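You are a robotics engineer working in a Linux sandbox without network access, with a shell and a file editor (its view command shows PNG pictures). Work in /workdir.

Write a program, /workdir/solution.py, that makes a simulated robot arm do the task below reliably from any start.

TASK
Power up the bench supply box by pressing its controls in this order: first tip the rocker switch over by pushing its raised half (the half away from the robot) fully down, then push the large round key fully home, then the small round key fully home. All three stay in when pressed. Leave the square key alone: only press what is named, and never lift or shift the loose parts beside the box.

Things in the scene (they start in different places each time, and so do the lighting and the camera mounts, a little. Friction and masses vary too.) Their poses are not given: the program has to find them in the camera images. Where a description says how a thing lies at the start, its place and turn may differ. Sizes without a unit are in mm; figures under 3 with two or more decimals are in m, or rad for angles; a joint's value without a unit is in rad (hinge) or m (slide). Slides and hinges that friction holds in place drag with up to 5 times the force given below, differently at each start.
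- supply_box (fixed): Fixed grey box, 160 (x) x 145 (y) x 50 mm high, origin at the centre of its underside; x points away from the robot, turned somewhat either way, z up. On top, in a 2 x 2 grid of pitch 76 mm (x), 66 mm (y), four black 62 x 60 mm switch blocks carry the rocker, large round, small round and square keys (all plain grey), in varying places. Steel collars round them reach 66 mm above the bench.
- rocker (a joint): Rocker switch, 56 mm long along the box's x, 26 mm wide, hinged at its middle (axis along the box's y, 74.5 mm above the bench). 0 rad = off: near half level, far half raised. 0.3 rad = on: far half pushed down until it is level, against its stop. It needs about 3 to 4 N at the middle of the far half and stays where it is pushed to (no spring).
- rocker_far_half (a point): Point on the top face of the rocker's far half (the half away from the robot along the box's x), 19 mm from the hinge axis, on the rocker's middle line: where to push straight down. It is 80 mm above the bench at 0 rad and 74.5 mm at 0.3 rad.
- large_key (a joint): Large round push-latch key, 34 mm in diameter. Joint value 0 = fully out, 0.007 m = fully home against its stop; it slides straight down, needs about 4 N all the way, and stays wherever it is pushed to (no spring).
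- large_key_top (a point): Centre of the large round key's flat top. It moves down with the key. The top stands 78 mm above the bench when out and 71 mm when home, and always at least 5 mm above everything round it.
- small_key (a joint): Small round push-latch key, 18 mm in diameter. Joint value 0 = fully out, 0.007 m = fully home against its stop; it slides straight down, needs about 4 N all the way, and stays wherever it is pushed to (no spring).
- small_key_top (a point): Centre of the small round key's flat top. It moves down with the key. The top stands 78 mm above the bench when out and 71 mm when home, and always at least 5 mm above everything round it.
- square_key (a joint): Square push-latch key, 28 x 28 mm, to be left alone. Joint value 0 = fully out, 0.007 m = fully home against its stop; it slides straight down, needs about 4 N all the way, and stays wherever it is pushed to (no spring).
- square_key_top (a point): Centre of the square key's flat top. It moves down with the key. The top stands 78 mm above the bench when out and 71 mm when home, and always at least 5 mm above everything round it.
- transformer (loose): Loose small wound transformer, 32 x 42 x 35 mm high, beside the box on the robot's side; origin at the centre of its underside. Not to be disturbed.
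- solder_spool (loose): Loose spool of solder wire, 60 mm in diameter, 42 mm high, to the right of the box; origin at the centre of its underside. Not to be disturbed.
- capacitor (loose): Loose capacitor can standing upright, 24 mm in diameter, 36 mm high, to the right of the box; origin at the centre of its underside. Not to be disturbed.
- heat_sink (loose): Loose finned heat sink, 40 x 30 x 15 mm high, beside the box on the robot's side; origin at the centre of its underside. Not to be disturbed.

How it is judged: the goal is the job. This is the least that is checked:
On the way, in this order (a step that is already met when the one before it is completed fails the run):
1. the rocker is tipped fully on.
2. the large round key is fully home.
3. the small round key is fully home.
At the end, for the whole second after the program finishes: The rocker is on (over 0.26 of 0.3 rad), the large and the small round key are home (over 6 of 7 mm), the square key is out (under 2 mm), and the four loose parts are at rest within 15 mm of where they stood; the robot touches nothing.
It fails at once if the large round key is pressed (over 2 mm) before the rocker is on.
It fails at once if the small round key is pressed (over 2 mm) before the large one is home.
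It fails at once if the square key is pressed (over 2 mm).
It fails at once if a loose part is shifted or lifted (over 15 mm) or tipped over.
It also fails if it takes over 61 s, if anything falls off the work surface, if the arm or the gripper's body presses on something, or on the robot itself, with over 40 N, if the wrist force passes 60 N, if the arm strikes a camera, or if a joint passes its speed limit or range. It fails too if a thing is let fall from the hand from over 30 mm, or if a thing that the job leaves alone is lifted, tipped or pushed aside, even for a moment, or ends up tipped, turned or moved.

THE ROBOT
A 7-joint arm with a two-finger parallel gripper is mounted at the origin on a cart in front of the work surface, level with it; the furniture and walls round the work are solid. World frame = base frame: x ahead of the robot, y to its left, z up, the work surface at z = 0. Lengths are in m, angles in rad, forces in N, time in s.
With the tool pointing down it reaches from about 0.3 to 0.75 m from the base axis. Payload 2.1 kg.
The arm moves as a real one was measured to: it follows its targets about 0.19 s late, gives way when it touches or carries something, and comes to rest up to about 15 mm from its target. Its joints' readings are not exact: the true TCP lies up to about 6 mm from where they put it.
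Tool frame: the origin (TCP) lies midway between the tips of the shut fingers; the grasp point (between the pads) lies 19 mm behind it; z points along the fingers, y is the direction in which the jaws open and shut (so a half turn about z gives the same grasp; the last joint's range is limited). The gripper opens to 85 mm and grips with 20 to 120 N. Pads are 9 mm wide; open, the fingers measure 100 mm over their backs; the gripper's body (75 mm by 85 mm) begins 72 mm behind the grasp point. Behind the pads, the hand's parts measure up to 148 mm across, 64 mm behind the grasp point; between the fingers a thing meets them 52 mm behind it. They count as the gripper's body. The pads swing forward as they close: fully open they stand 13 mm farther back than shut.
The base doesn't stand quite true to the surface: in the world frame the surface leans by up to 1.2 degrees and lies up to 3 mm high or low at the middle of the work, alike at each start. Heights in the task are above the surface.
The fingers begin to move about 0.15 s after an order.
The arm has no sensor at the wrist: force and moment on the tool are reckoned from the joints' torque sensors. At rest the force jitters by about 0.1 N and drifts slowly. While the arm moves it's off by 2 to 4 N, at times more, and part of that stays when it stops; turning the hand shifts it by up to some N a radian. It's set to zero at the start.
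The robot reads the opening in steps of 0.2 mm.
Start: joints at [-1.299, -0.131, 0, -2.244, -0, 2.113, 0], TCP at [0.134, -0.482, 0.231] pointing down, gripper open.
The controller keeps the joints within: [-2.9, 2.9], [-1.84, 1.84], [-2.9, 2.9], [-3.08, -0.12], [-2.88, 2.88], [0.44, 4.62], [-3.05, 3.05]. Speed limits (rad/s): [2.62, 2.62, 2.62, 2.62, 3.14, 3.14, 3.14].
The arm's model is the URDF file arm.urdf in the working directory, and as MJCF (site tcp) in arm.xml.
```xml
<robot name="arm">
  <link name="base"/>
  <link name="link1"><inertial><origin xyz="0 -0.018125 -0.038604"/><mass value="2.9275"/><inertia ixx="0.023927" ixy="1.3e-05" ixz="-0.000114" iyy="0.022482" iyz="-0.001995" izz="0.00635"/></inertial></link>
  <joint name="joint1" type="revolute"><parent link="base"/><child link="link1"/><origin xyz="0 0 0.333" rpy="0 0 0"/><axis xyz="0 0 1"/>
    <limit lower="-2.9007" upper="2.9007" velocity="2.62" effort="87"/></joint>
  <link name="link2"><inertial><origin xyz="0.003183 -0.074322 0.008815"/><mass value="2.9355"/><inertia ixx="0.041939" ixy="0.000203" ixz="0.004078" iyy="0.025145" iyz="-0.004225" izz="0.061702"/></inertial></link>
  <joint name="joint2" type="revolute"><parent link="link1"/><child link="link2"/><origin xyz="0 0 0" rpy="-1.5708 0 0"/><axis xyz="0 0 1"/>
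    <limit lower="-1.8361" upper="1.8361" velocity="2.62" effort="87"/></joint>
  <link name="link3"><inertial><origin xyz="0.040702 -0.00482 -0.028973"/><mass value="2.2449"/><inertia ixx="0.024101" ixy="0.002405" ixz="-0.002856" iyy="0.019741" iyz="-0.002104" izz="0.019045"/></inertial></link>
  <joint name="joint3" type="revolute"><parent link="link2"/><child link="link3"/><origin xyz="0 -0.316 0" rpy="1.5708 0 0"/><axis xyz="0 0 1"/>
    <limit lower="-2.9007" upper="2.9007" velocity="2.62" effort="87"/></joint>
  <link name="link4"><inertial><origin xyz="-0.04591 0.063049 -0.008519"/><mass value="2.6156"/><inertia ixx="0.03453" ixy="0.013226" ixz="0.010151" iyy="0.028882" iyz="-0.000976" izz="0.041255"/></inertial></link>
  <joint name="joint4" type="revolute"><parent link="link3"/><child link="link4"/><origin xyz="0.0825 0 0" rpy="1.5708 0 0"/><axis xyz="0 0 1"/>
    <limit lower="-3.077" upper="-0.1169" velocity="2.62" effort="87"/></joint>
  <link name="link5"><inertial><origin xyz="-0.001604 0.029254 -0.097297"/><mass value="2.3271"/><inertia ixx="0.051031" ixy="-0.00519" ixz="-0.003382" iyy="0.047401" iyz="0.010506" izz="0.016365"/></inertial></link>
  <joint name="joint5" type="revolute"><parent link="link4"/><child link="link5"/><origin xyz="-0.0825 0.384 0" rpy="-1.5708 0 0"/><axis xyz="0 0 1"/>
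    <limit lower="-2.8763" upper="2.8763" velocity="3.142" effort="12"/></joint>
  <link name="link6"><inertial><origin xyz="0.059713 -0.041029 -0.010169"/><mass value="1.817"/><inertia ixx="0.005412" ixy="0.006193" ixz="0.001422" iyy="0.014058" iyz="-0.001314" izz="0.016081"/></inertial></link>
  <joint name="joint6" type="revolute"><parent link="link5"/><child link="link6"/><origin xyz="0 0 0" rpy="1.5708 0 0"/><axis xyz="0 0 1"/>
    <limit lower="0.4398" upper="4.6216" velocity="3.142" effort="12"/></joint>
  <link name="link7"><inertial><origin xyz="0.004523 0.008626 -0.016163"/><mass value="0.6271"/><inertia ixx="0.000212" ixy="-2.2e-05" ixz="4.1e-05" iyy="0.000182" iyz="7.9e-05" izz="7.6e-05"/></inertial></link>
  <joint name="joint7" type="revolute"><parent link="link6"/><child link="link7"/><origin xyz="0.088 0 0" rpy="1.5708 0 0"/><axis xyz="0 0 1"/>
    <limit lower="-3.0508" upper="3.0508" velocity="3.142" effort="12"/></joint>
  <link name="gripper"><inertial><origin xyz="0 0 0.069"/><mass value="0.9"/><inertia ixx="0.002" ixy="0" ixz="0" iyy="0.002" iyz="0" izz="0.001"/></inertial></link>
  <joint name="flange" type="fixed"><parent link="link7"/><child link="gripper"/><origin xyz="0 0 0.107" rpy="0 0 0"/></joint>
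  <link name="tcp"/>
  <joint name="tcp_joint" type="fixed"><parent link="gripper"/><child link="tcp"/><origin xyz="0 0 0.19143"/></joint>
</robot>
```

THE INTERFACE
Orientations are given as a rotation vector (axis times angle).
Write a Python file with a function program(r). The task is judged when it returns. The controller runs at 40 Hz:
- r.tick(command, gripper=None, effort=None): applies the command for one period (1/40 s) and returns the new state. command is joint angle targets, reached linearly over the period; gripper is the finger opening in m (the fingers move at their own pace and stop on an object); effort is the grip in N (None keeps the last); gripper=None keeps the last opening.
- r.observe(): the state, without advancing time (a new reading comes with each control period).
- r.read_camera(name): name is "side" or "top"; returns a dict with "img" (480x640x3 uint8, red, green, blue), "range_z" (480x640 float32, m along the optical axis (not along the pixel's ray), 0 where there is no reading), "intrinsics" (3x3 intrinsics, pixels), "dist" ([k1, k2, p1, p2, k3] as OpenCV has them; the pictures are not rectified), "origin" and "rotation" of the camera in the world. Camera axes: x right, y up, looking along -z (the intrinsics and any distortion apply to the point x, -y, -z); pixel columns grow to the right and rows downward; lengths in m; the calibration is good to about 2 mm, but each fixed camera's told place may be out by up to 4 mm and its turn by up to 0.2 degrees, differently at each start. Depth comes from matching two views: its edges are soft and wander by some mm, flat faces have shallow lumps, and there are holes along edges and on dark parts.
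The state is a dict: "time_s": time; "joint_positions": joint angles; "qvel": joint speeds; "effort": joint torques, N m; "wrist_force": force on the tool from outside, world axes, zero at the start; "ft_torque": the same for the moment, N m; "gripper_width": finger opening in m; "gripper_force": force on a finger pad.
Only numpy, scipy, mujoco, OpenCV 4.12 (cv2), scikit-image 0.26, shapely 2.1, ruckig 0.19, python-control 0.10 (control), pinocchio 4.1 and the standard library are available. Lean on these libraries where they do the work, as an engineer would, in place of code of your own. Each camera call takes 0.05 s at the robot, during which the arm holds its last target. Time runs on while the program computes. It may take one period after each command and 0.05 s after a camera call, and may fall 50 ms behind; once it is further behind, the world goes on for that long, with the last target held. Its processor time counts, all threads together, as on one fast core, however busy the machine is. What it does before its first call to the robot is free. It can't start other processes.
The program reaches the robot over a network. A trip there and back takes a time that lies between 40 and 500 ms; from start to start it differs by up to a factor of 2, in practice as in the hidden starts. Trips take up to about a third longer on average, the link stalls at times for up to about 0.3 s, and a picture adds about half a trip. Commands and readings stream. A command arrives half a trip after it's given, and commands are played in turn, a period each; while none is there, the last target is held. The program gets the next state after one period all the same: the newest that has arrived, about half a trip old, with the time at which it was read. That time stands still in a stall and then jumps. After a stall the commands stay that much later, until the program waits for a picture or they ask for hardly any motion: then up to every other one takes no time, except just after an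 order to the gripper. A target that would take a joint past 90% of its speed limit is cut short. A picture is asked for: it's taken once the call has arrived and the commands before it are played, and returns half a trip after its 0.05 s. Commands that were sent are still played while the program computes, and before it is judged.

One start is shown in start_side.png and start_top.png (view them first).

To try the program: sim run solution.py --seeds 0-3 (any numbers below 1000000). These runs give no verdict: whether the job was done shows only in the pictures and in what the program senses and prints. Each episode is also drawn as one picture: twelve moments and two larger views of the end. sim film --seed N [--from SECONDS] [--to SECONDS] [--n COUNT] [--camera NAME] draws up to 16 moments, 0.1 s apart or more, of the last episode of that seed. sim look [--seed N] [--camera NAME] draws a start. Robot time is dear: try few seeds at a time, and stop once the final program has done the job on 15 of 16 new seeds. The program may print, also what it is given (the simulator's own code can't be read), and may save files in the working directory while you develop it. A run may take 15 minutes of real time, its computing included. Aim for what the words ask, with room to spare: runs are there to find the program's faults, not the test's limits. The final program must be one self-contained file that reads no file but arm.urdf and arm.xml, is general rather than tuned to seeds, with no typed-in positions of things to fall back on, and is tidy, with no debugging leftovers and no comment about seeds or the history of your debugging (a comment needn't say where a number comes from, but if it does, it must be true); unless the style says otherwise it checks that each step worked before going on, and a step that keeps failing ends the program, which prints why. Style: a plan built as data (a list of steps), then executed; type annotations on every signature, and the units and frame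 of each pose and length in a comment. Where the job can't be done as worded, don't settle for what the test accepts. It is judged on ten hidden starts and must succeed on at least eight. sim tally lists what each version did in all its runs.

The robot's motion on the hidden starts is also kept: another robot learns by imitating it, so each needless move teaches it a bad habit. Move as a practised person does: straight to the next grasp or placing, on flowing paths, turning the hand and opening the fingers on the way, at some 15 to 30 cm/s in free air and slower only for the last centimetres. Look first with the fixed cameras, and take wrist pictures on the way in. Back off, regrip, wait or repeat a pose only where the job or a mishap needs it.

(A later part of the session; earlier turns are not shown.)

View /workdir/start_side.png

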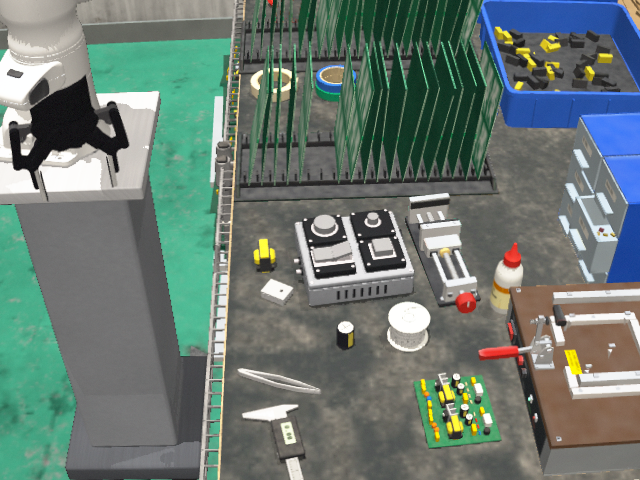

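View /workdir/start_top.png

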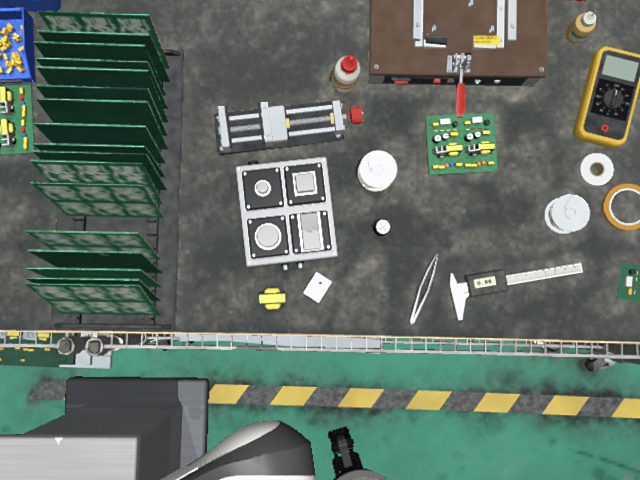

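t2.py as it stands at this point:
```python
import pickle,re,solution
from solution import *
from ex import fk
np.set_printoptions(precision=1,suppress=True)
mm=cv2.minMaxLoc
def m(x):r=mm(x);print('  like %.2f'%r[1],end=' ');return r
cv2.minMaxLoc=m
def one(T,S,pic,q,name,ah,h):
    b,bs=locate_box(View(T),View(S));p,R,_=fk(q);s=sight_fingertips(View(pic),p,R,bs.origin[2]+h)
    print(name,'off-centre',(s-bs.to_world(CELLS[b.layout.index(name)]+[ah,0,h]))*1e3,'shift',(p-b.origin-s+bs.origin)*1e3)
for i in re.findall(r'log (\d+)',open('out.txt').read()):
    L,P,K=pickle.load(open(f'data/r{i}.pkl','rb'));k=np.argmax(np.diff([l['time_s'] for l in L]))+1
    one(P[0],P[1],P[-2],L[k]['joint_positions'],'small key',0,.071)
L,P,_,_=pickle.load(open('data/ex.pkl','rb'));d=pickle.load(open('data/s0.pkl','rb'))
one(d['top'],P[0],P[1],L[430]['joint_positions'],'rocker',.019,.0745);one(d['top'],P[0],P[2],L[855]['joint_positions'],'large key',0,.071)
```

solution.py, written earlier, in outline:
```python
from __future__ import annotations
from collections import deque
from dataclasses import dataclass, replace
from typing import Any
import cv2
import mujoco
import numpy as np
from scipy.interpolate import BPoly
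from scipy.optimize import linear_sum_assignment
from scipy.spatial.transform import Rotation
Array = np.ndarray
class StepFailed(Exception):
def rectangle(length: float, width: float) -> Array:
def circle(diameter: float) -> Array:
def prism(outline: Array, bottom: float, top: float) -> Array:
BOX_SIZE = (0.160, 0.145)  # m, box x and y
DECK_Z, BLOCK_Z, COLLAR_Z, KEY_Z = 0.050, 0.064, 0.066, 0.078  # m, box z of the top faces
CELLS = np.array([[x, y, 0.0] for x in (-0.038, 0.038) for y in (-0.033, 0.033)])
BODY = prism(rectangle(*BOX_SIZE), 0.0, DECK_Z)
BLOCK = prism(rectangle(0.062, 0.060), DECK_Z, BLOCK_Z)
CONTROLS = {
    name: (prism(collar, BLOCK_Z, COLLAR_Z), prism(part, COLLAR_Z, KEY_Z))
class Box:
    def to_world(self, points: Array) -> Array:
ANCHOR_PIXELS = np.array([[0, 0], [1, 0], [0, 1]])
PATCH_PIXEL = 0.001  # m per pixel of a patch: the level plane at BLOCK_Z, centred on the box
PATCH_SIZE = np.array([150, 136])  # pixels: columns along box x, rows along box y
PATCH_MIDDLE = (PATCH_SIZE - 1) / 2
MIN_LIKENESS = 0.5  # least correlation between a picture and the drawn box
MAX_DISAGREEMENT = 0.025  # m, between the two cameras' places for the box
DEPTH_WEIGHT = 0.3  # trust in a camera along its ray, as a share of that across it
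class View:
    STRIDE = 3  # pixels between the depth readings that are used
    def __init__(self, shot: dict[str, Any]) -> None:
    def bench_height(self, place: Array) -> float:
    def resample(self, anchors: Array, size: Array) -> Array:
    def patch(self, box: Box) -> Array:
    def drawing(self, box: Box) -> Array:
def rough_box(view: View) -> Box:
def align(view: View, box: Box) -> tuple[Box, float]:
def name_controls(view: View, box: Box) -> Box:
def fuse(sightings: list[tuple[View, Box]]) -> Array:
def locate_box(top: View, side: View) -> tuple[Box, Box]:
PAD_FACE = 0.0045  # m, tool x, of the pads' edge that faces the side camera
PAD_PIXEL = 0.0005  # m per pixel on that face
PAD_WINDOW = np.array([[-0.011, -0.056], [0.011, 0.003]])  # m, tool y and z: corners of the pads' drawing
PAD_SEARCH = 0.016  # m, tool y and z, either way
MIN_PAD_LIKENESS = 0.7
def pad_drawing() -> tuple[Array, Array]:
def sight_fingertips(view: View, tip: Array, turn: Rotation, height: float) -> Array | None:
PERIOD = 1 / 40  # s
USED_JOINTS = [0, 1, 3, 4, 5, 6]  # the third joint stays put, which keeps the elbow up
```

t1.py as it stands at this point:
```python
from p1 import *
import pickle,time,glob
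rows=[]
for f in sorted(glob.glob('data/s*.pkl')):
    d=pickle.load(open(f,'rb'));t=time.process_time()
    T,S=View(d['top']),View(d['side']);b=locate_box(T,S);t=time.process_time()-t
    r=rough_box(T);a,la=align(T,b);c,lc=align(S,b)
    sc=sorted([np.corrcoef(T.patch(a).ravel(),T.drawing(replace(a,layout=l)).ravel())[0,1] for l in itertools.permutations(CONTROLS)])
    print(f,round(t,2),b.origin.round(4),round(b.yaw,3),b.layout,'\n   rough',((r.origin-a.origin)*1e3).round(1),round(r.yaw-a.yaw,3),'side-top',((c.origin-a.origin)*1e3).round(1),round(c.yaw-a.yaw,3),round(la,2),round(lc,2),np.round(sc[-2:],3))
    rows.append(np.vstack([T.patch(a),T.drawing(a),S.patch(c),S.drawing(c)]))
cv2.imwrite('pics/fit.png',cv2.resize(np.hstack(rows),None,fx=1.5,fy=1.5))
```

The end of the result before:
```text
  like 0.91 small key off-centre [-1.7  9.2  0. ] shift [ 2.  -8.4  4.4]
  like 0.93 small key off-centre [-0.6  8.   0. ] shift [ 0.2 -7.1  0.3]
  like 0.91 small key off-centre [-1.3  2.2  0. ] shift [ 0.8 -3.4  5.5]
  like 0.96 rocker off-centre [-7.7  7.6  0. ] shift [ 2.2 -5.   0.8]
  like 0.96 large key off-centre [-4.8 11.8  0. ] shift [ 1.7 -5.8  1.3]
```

```bash
cd /workdir; cat solution.py tail.py > dev.py; (sim run dev.py --seeds 1; sim run dev.py --seeds 5-6) | tee out.txt; python pl2.py; python t2.py; cp $(grep -o '/workdir/pics/film.*_5.png' out.txt) pics/f.png
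```

View /workdir/pics/p.png

View /workdir/pics/g.png

View /workdir/pics/f.png

```text
seed 1: ran (14.71 s)
  peaks (forces smoothed over 0.04 s; joint_speed as a share of its limit): {'wrist_N': 29.76, 'joint_speed': 0.21}
  printed:
    box at [ 0.49  -0.317 -0.001] m, turned 0.13 rad
    rocker: pushed 7.8 mm to its stop, +3.4 mm from the height seen
    aim shifted by [ 1.8 -7.9] mm
    large key: pushed 7.6 mm to its stop, +3.1 mm from the height seen
    small key: pushed 7.8 mm to its stop, +3.5 mm from the height seen
    done: rocker on, large key home, small key home
    log 3655352
seed 1 drawn, picture: /workdir/pics/film_13_1.png
1 run
seed 5: ran (15.5 s)
  peaks (forces smoothed over 0.04 s; joint_speed as a share of its limit): {'wrist_N': 28.26, 'joint_speed': 0.27}
  printed:
    box at [ 0.483 -0.302  0.004] m, turned -0.08 rad
    rocker: pushed 6.9 mm to its stop, -1.6 mm from the height seen
    aim shifted by [ 4.3 -4. ] mm
    large key: pushed 7.4 mm to its stop, -1.6 mm from the height seen
    small key: pushed 7.5 mm to its stop, -2.2 mm from the height seen
    done: rocker on, large key home, small key home
    log 3411663
seed 6: ran (15.22 s)
  peaks (forces smoothed over 0.04 s; joint_speed as a share of its limit): {'wrist_N': 29.3, 'joint_speed': 0.3}
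  printed:
    box at [ 0.493 -0.431  0.004] m, turned -0.10 rad
    rocker: pushed 8.4 mm to its stop, -0.7 mm from the height seen
    aim shifted by [-0.4 -4.9] mm
    large key: pushed 7.7 mm to its stop, -0.6 mm from the height seen
    small key: pushed 7.6 mm to its stop, +0.0 mm from the height seen
    done: rocker on, large key home, small key home
    log 3498297
seed 5 drawn, picture: /workdir/pics/film_15_5.png
seed 6 drawn, picture: /workdir/pics/film_15_6.png
2 run
3655352 [[1.2, 0.3], [-0.7, -0.3], [-0.3, 1.1]] width 0.0 vmax 0.3 stall 0.27
3411663 [[1.1, -0.5], [-0.2, 0.6], [-0.6, -0.6]] width 0.0 vmax 0.31 stall 0.32
3498297 [[0.9, -0.5], [-0.1, 0.8], [-0.1, 1.0]] width 0.0 vmax 0.31 stall 0.28
  like 0.46 
Traceback (most recent call last):
  File "/workdir/t2.py", line 13, in <module>
    one(P[0],P[1],P[-2],L[k]['joint_positions'],'small key',0,.071)
    ~~~^^^^^^^^^^^^^^^^^^^^^^^^^^^^^^^^^^^^^^^^^^^^^^^^^^^^^^^^^^^^
  File "/workdir/t2.py", line 10, in one
    print(name,'off-centre',(s-bs.to_world(CELLS[b.layout.index(name)]+[ah,0,h]))*1e3,'shift',(p-b.origin-s+bs.origin)*1e3)
                             ~^~~~~~~~~~~~~~~~~~~~~~~~~~~~~~~~~~~~~~~~~~~~~~~~~~
TypeError: unsupported operand type(s) for -: 'NoneType' and 'float'
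```

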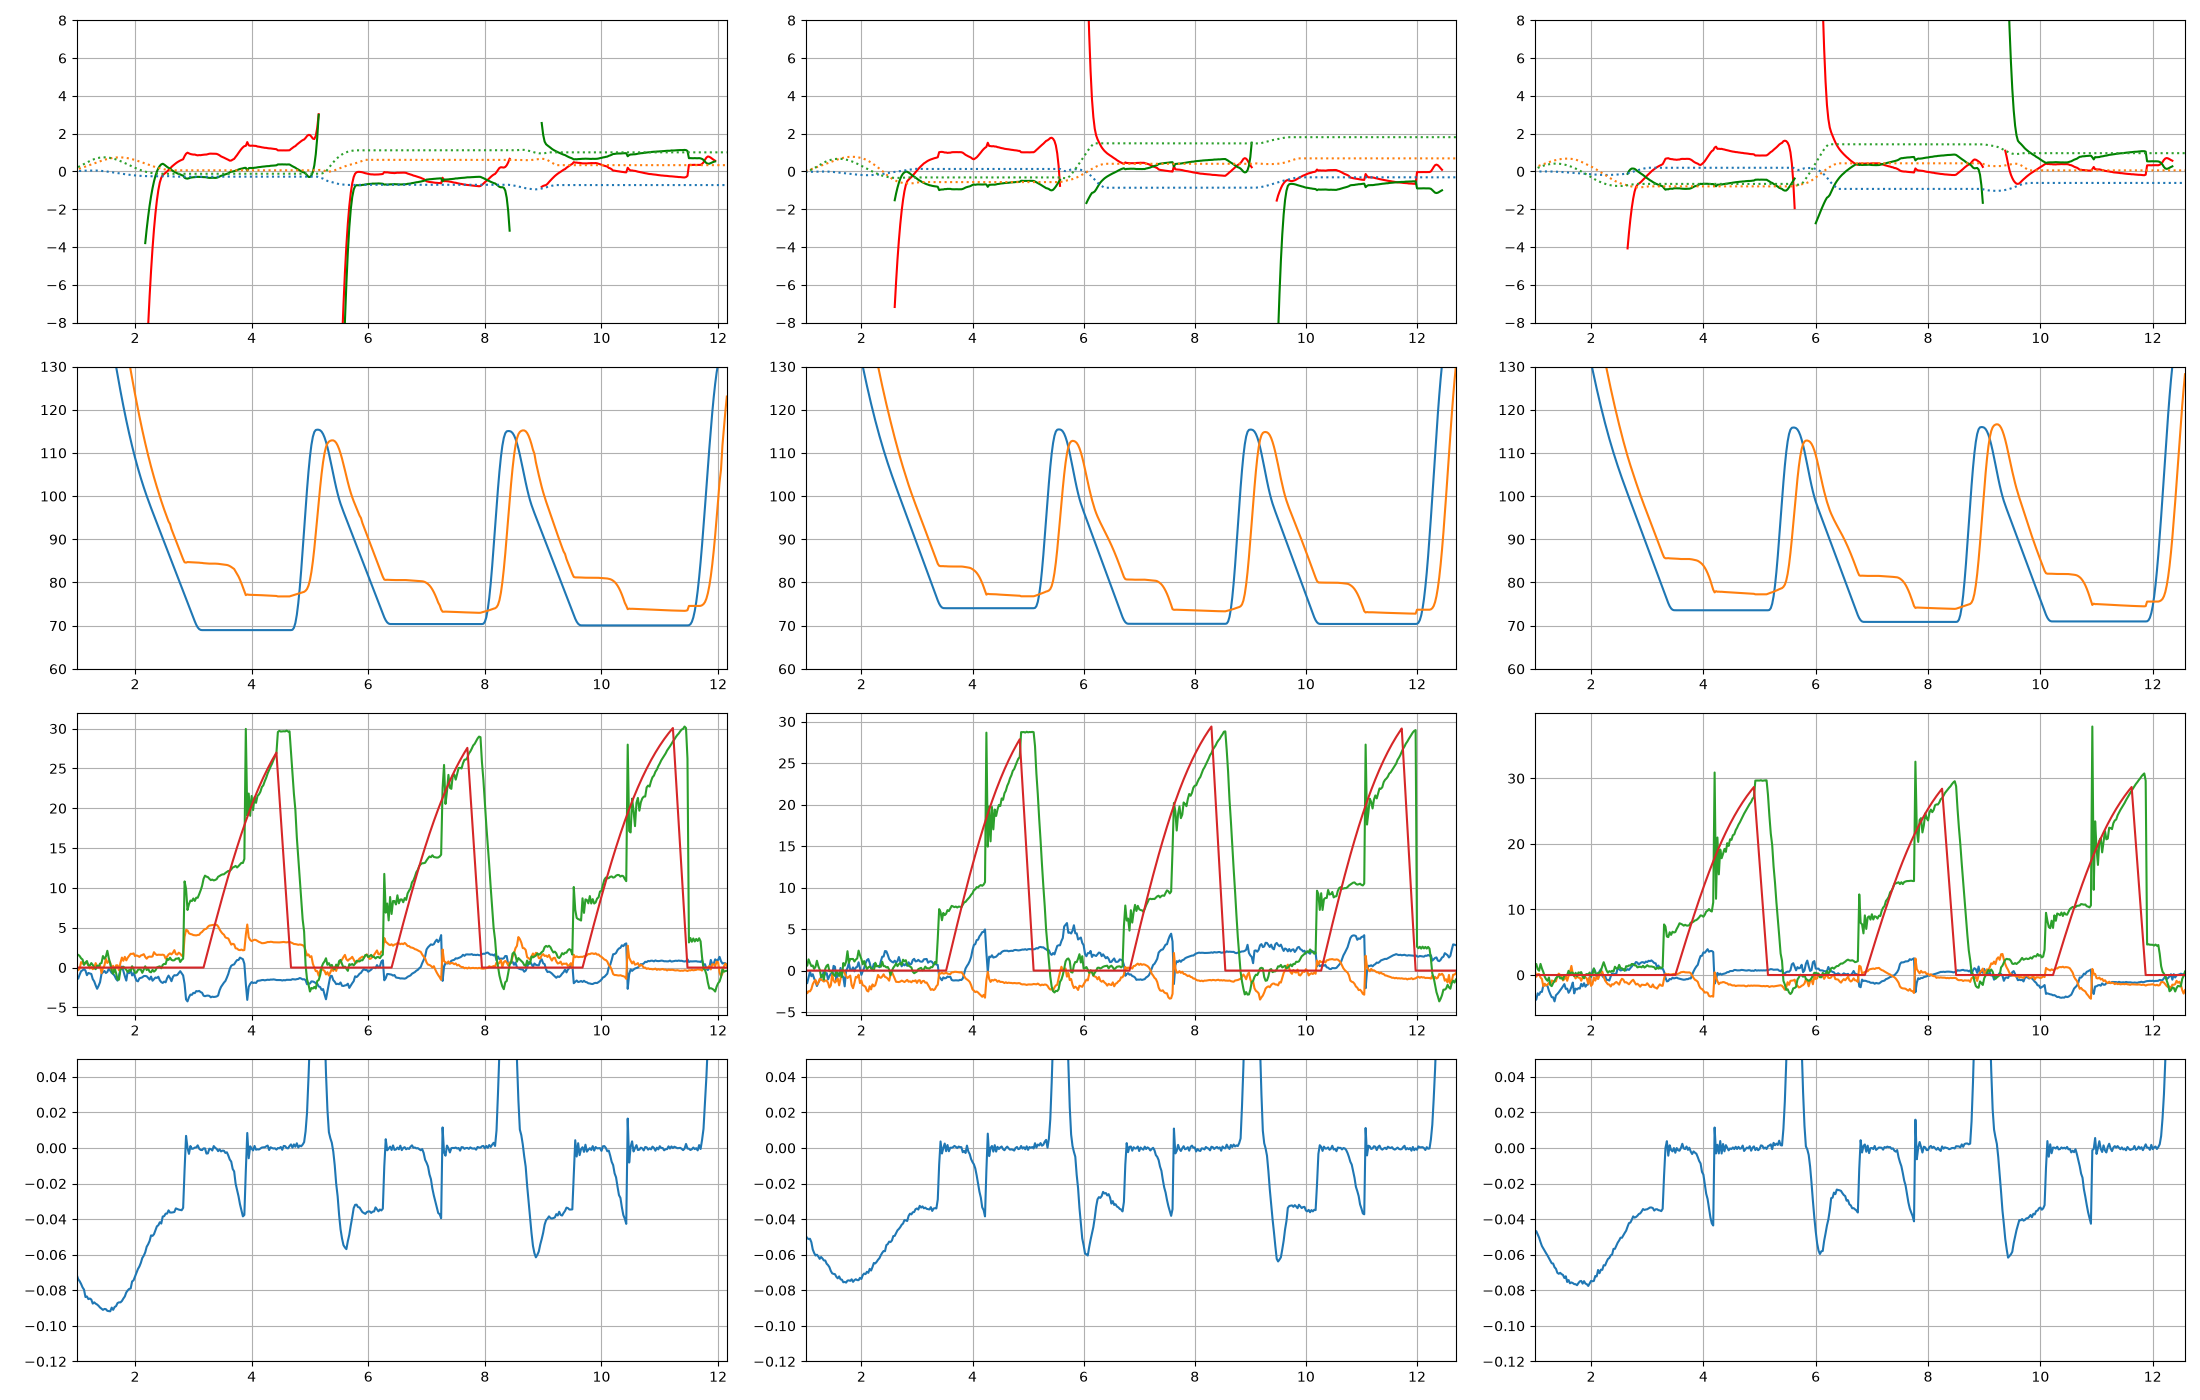

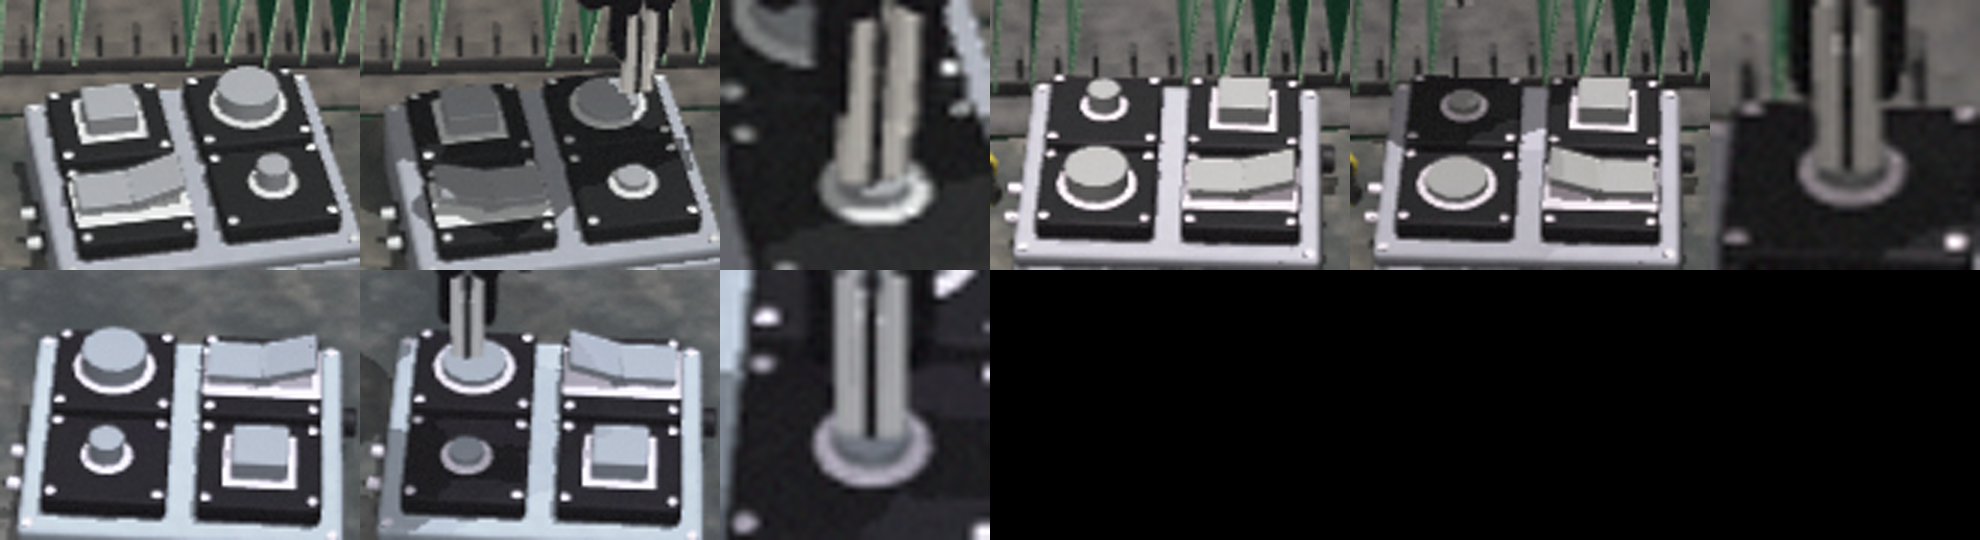

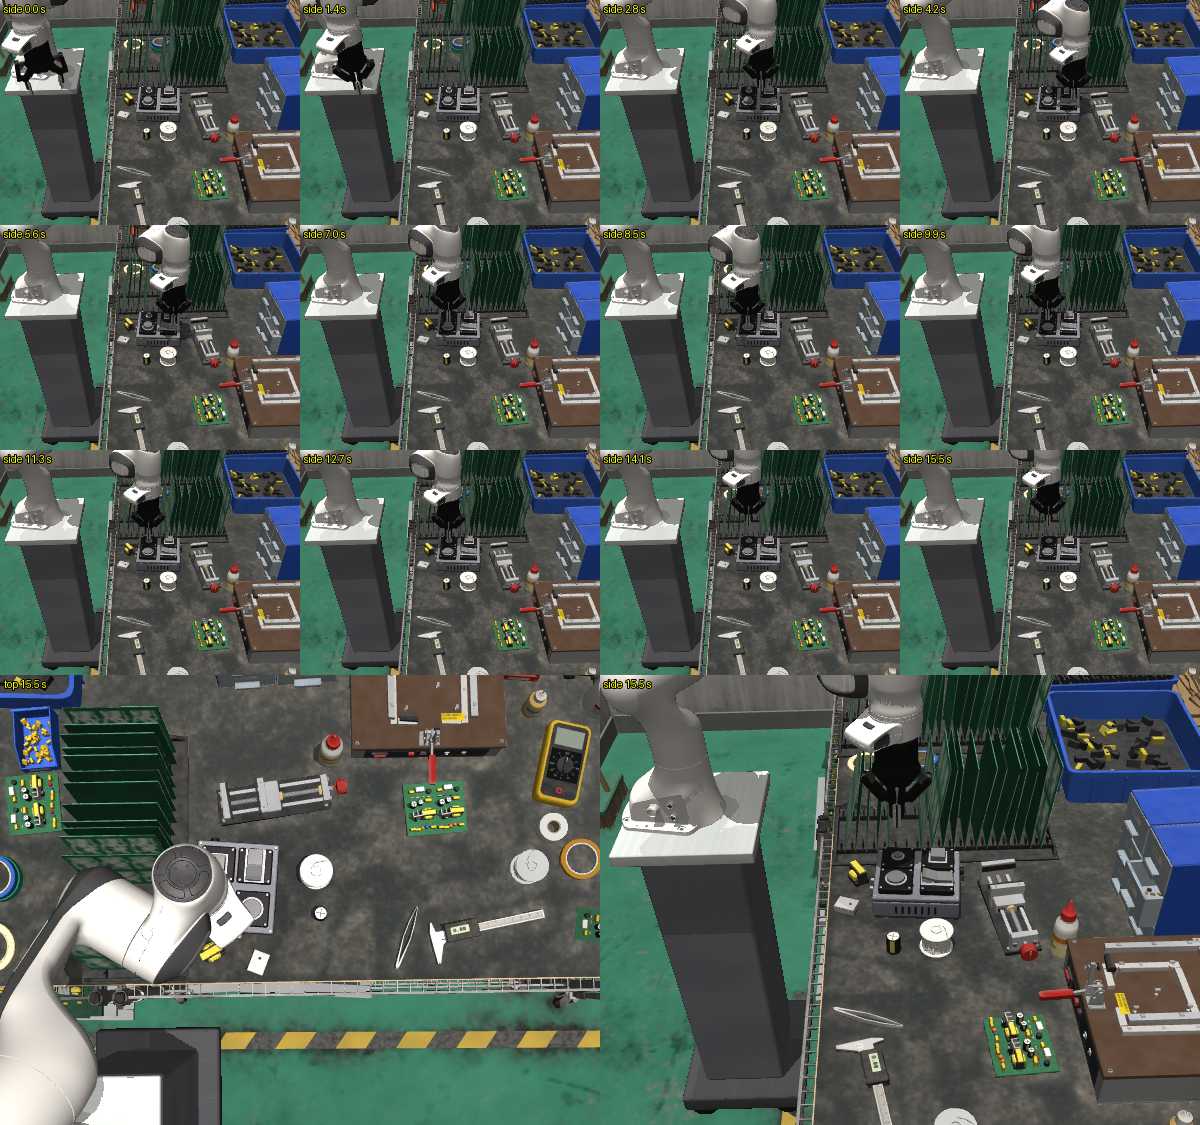

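```bash
cd /workdir; cat > t3.py <<'E'
import pickle,glob,solution as S
from solution import *
rg=np.random.default_rng(0);rb=S.rough_box;bad=0;n=0;w=0
for f in sorted(glob.glob('data/s*.pkl')):
    d=pickle.load(open(f,'rb'));S.rough_box=rb;b=locate_box(View(d['top']),View(d['side']))[0]
    def pert(v):
        r=rb(v);return replace(r,origin=r.origin+np.r_[rg.uniform(-.008,.008,2),0],yaw=r.yaw+rg.uniform(-.12,.12))
    S.rough_box=pert
    for k in range(25):
        ga,ge=rg.uniform(.6,1.5),rg.uniform(.4,1.5)
        m=lambda c:dict(c,img=np.clip((c['img']/255)**ga*255*ge+rg.normal(0,5,c['img'].shape),0,255).astype('u1'))
        n+=1
        try:
            c=locate_box(View(m(d['top2'])),View(m(d['side'])))[0];w=max(w,np.linalg.norm(c.origin-b.origin));bad+=c.layout!=b.layout
        except StepFailed as e:print(f,e);bad+=1
print(n,bad,w)
E
python t3.py; sed -n '/- pushing/,$p' solution.py; awk 'length>120' solution.py; python -m pyflakes solution.py
```

```text
data/s0.pkl the box's drawing cannot be fitted to the picture
data/s0.pkl the box's drawing cannot be fitted to the picture
data/s1.pkl the box's drawing cannot be fitted to the picture
data/s1.pkl the box's drawing cannot be fitted to the picture
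data/s1.pkl the box's drawing cannot be fitted to the picture
data/s1.pkl the box's drawing cannot be fitted to the picture
data/s1.pkl the box's drawing cannot be fitted to the picture
data/s1.pkl the box's drawing cannot be fitted to the picture
data/s2.pkl the box's drawing cannot be fitted to the picture
data/s2.pkl no good likeness of the box (top 0.22, side 0.14)
data/s2.pkl the box's drawing cannot be fitted to the picture
data/s3.pkl the box's drawing cannot be fitted to the picture
data/s3.pkl the box's drawing cannot be fitted to the picture
data/s3.pkl the box's drawing cannot be fitted to the picture
data/s3.pkl the box's drawing cannot be fitted to the picture
data/s3.pkl the box's drawing cannot be fitted to the picture
data/s3.pkl no good likeness of the box (top 0.16, side 0.20)
data/s3.pkl the box's drawing cannot be fitted to the picture
data/s3.pkl the box's drawing cannot be fitted to the picture
data/s3.pkl the box's drawing cannot be fitted to the picture
data/s3.pkl the box's drawing cannot be fitted to the picture
data/s4.pkl the box's drawing cannot be fitted to the picture
data/s4.pkl the box's drawing cannot be fitted to the picture
data/s5.pkl the box's drawing cannot be fitted to the picture
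data/s5.pkl the box's drawing cannot be fitted to the picture
data/s5.pkl the box's drawing cannot be fitted to the picture
data/s5.pkl the box's drawing cannot be fitted to the picture
data/s5.pkl the box's drawing cannot be fitted to the picture
data/s5.pkl the box's drawing cannot be fitted to the picture
data/s5.pkl no good likeness of the box (top 0.29, side 0.22)
data/s6.pkl the box's drawing cannot be fitted to the picture
data/s6.pkl the box's drawing cannot be fitted to the picture
data/s6.pkl the box's drawing cannot be fitted to the picture
data/s6.pkl the box's drawing cannot be fitted to the picture
data/s7.pkl the box's drawing cannot be fitted to the picture
data/s7.pkl the box's drawing cannot be fitted to the picture
data/s7.pkl the box's drawing cannot be fitted to the picture
data/s7.pkl the box's drawing cannot be fitted to the picture
200 38 0.00017041886939554523
# ---------------------------------------------------------------- pushing

HOME_FORCE = 25.0  # N: more than the stiffest control drags with, so only its stop holds this
PUSH_LIMIT = 36.0  # N, which the ordered push levels off towards
PUSH_RATE = 28.0  # N/s, at first
PUSH_TIMEOUT = 4.0  # s
RELEASE_TIME = 0.25  # s
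LONGEST_STROKE = 0.010  # m, world z, that any control can give way by
RESTING_SPEED = 0.005  # m/s


def push_to_stop(arm: Arm, idle_force: float) -> Reading | None:
    """Push ever harder until held still; gives the reading there, or None if nothing firm is met."""
    for time in periods(PUSH_TIMEOUT):
        arm.advance(arm.tip, arm.turn, PUSH_LIMIT * np.tanh(time * PUSH_RATE / PUSH_LIMIT))
        if all(reading.force[2] - idle_force > HOME_FORCE and abs(reading.velocity[2]) < RESTING_SPEED
               for reading in arm.readings[-3:]):
            return arm.readings[-1]
    return None


def release(arm: Arm) -> None:
    """Ease the push off."""
    for push in arm.push * (1 - periods(RELEASE_TIME) / RELEASE_TIME):
        arm.advance(arm.tip, arm.turn, push)


def felt_stroke(readings: list[Reading], stop: Reading) -> float:
    """How far above the stop (m, world z) the fingertips were first slowed on their way down."""
    rises = [float(reading.tip[2] - stop.tip[2]) for reading in readings
             if abs(reading.velocity[2]) < 0.75 * LANDING_SPEED]
    return max(rise for rise in rises if rise < LONGEST_STROKE)


# ---------------------------------------------------------------- the plan

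ATTEMPTS = 3
READING_TIMEOUT = 1.5  # s, for the readings to catch up with the commands
HEIGHT_DOUBT = 0.012  # m, world z, between a height seen by the cameras and one felt by the arm
STOP_TOLERANCE = 0.003  # m, world z, between a stop's height and that foretold by the stop before it


@dataclass
class Job:
    """What the steps share."""

    arm: Arm
    box: Box | None = None
    side_box: Box | None = None  # the box as the side camera alone places it
    aim_shift: Array | None = None  # m, world x and y: added to a place on the box to bring the true TCP there
    felt_offset: float | None = None  # m, world z: the last stop as felt, less its height as seen
    step_start: int = 0  # index of the present step's first reading


@dataclass(frozen=True)
class Look:
    """Find the box with the fixed cameras, then start shutting the fingers."""

    name: str

    def run(self, job: Job) -> None:
        top, side = [job.arm.robot.read_camera(camera) for camera in ("top", "side")]
        job.box, job.side_box = locate_box(View(top), View(side))
        job.arm.shut_fingers()
        print(f"box at {job.box.origin.round(3)} m, turned {job.box.yaw:.2f} rad")


@dataclass(frozen=True)
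class Press:
    """Push a control down, and check that it gave way and stopped where its stop is."""

    name: str
    ahead: float  # m, box x, from the middle of the control's cell to where it is pushed
    top: float  # m, box z of that point before the push
    home: float  # m, box z of that point at the stop
    least_stroke: float  # m, world z, that the fingertips must be felt to push it

    def run(self, job: Job) -> None:
        arm, box = job.arm, job.box
        goal = box.to_world(CELLS[box.layout.index(self.name)] + [self.ahead, 0, self.top])  # m, world
        if job.aim_shift is not None:
            goal[:2] += job.aim_shift
        if job.felt_offset is not None:
            goal[2] += job.felt_offset
        # World orientation: fingers down, with the hand's wide side along the box's x.
        turn = Rotation.from_euler("xz", [np.pi, box.yaw - np.pi / 2])
        free_above = goal[2] + HEIGHT_DOUBT  # m, world z
        arm.follow(path_onto(arm.tip, arm.turn, goal, turn), free_above)

        in_air = [i for i in range(job.step_start, len(arm.readings)) if arm.readings[i].tip[2] > free_above]
        if not in_air:
            raise StepFailed("the fingertips were not seen to rise clear")
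        idle_force = float(np.median([arm.readings[i].force[2] for i in in_air[-8:]]))  # N, world z
        stop = push_to_stop(arm, idle_force)
        try:
            if stop is None:
                raise StepFailed("the fingertips met no firm stop")
            self.check(job, stop, felt_stroke(arm.readings[in_air[0]:], stop))
            if job.aim_shift is None:
                self.correct_aim(job, stop)
        finally:
            release(arm)

    def correct_aim(self, job: Job, stop: Reading) -> None:
        """Compare where on the box the joints put the resting fingertips with where the side camera sees them."""
        view = View(job.arm.robot.read_camera("side"))
        seen = sight_fingertips(view, stop.tip, stop.turn, job.side_box.origin[2] + self.home)  # m, world
        if seen is None:
            print(f"{self.name}: fingertips not made out, aim left as it is")
            return
        job.aim_shift = ((stop.tip - job.box.origin) - (seen - job.side_box.origin))[:2]
        print(f"aim shifted by {(1000 * job.aim_shift).round(1)} mm")

    def check(self, job: Job, stop: Reading, stroke: float) -> None:
        """Fail unless the stop's height and the stroke (m, world z, over all attempts) are the control's."""
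        offset = float(stop.tip[2] - job.box.origin[2] - self.home)  # m, world z
        expected, tolerance = (0.0, HEIGHT_DOUBT) if job.felt_offset is None else (job.felt_offset, STOP_TOLERANCE)
        if abs(offset - expected) > tolerance:
            raise StepFailed(f"the fingertips stopped {1000 * (offset - expected):+.1f} mm from its home height")
        if stroke < self.least_stroke:
            raise StepFailed(f"it gave way by only {1000 * stroke:.1f} mm")
        job.felt_offset = offset
        print(f"{self.name}: pushed {1000 * stroke:.1f} mm to its stop, {1000 * offset:+.1f} mm from the height seen")


@dataclass(frozen=True)
class Withdraw:
    """Lift the fingertips straight up, and check that they are clear."""

    name: str
    height: float  # m, box z
    duration: float  # s

    def run(self, job: Job) -> None:
        arm = job.arm
        goal = np.r_[arm.tip[:2], job.box.origin[2] + self.height]  # m, world
        clear = goal[2] - HEIGHT_DOUBT  # m, world z
        shares = ease(periods(self.duration) / self.duration)
        arm.follow([(arm.tip + share * (goal - arm.tip), arm.turn) for share in shares], clear)
        for _ in periods(READING_TIMEOUT):
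            if arm.readings[-1].tip[2] > clear:
                return
            arm.advance(arm.tip, arm.turn)
        raise StepFailed("the hand did not come clear of the box")


WITHDRAW = Withdraw("withdraw", height=0.135, duration=0.65)
PLAN: list[Look | Press | Withdraw] = [
    Look("find the box"),
    Press("rocker", ahead=0.019, top=0.080, home=0.0745, least_stroke=0.003),
    Press("large key", ahead=0.0, top=KEY_Z, home=0.071, least_stroke=0.005),
    Press("small key", ahead=0.0, top=KEY_Z, home=0.071, least_stroke=0.005),
    WITHDRAW,
]


def carry_out(step: Look | Press | Withdraw, job: Job) -> bool:
    """Run a step until its check passes; False if it keeps failing."""
    job.step_start = len(job.arm.readings)
    for attempt in range(1, ATTEMPTS + 1):
        try:
            step.run(job)
            return True
        except StepFailed as reason:
            print(f"{step.name}: attempt {attempt} of {ATTEMPTS} failed: {reason}")
    return False


def program(r: Any) -> None:
    job = Job(Arm(r))
    for step in PLAN:
        if not carry_out(step, job):
            if isinstance(step, Press):
                carry_out(WITHDRAW, job)
            print(f"stopped: the step '{step.name}' kept failing")
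            return
    print("done: rocker on, large key home, small key home")
```

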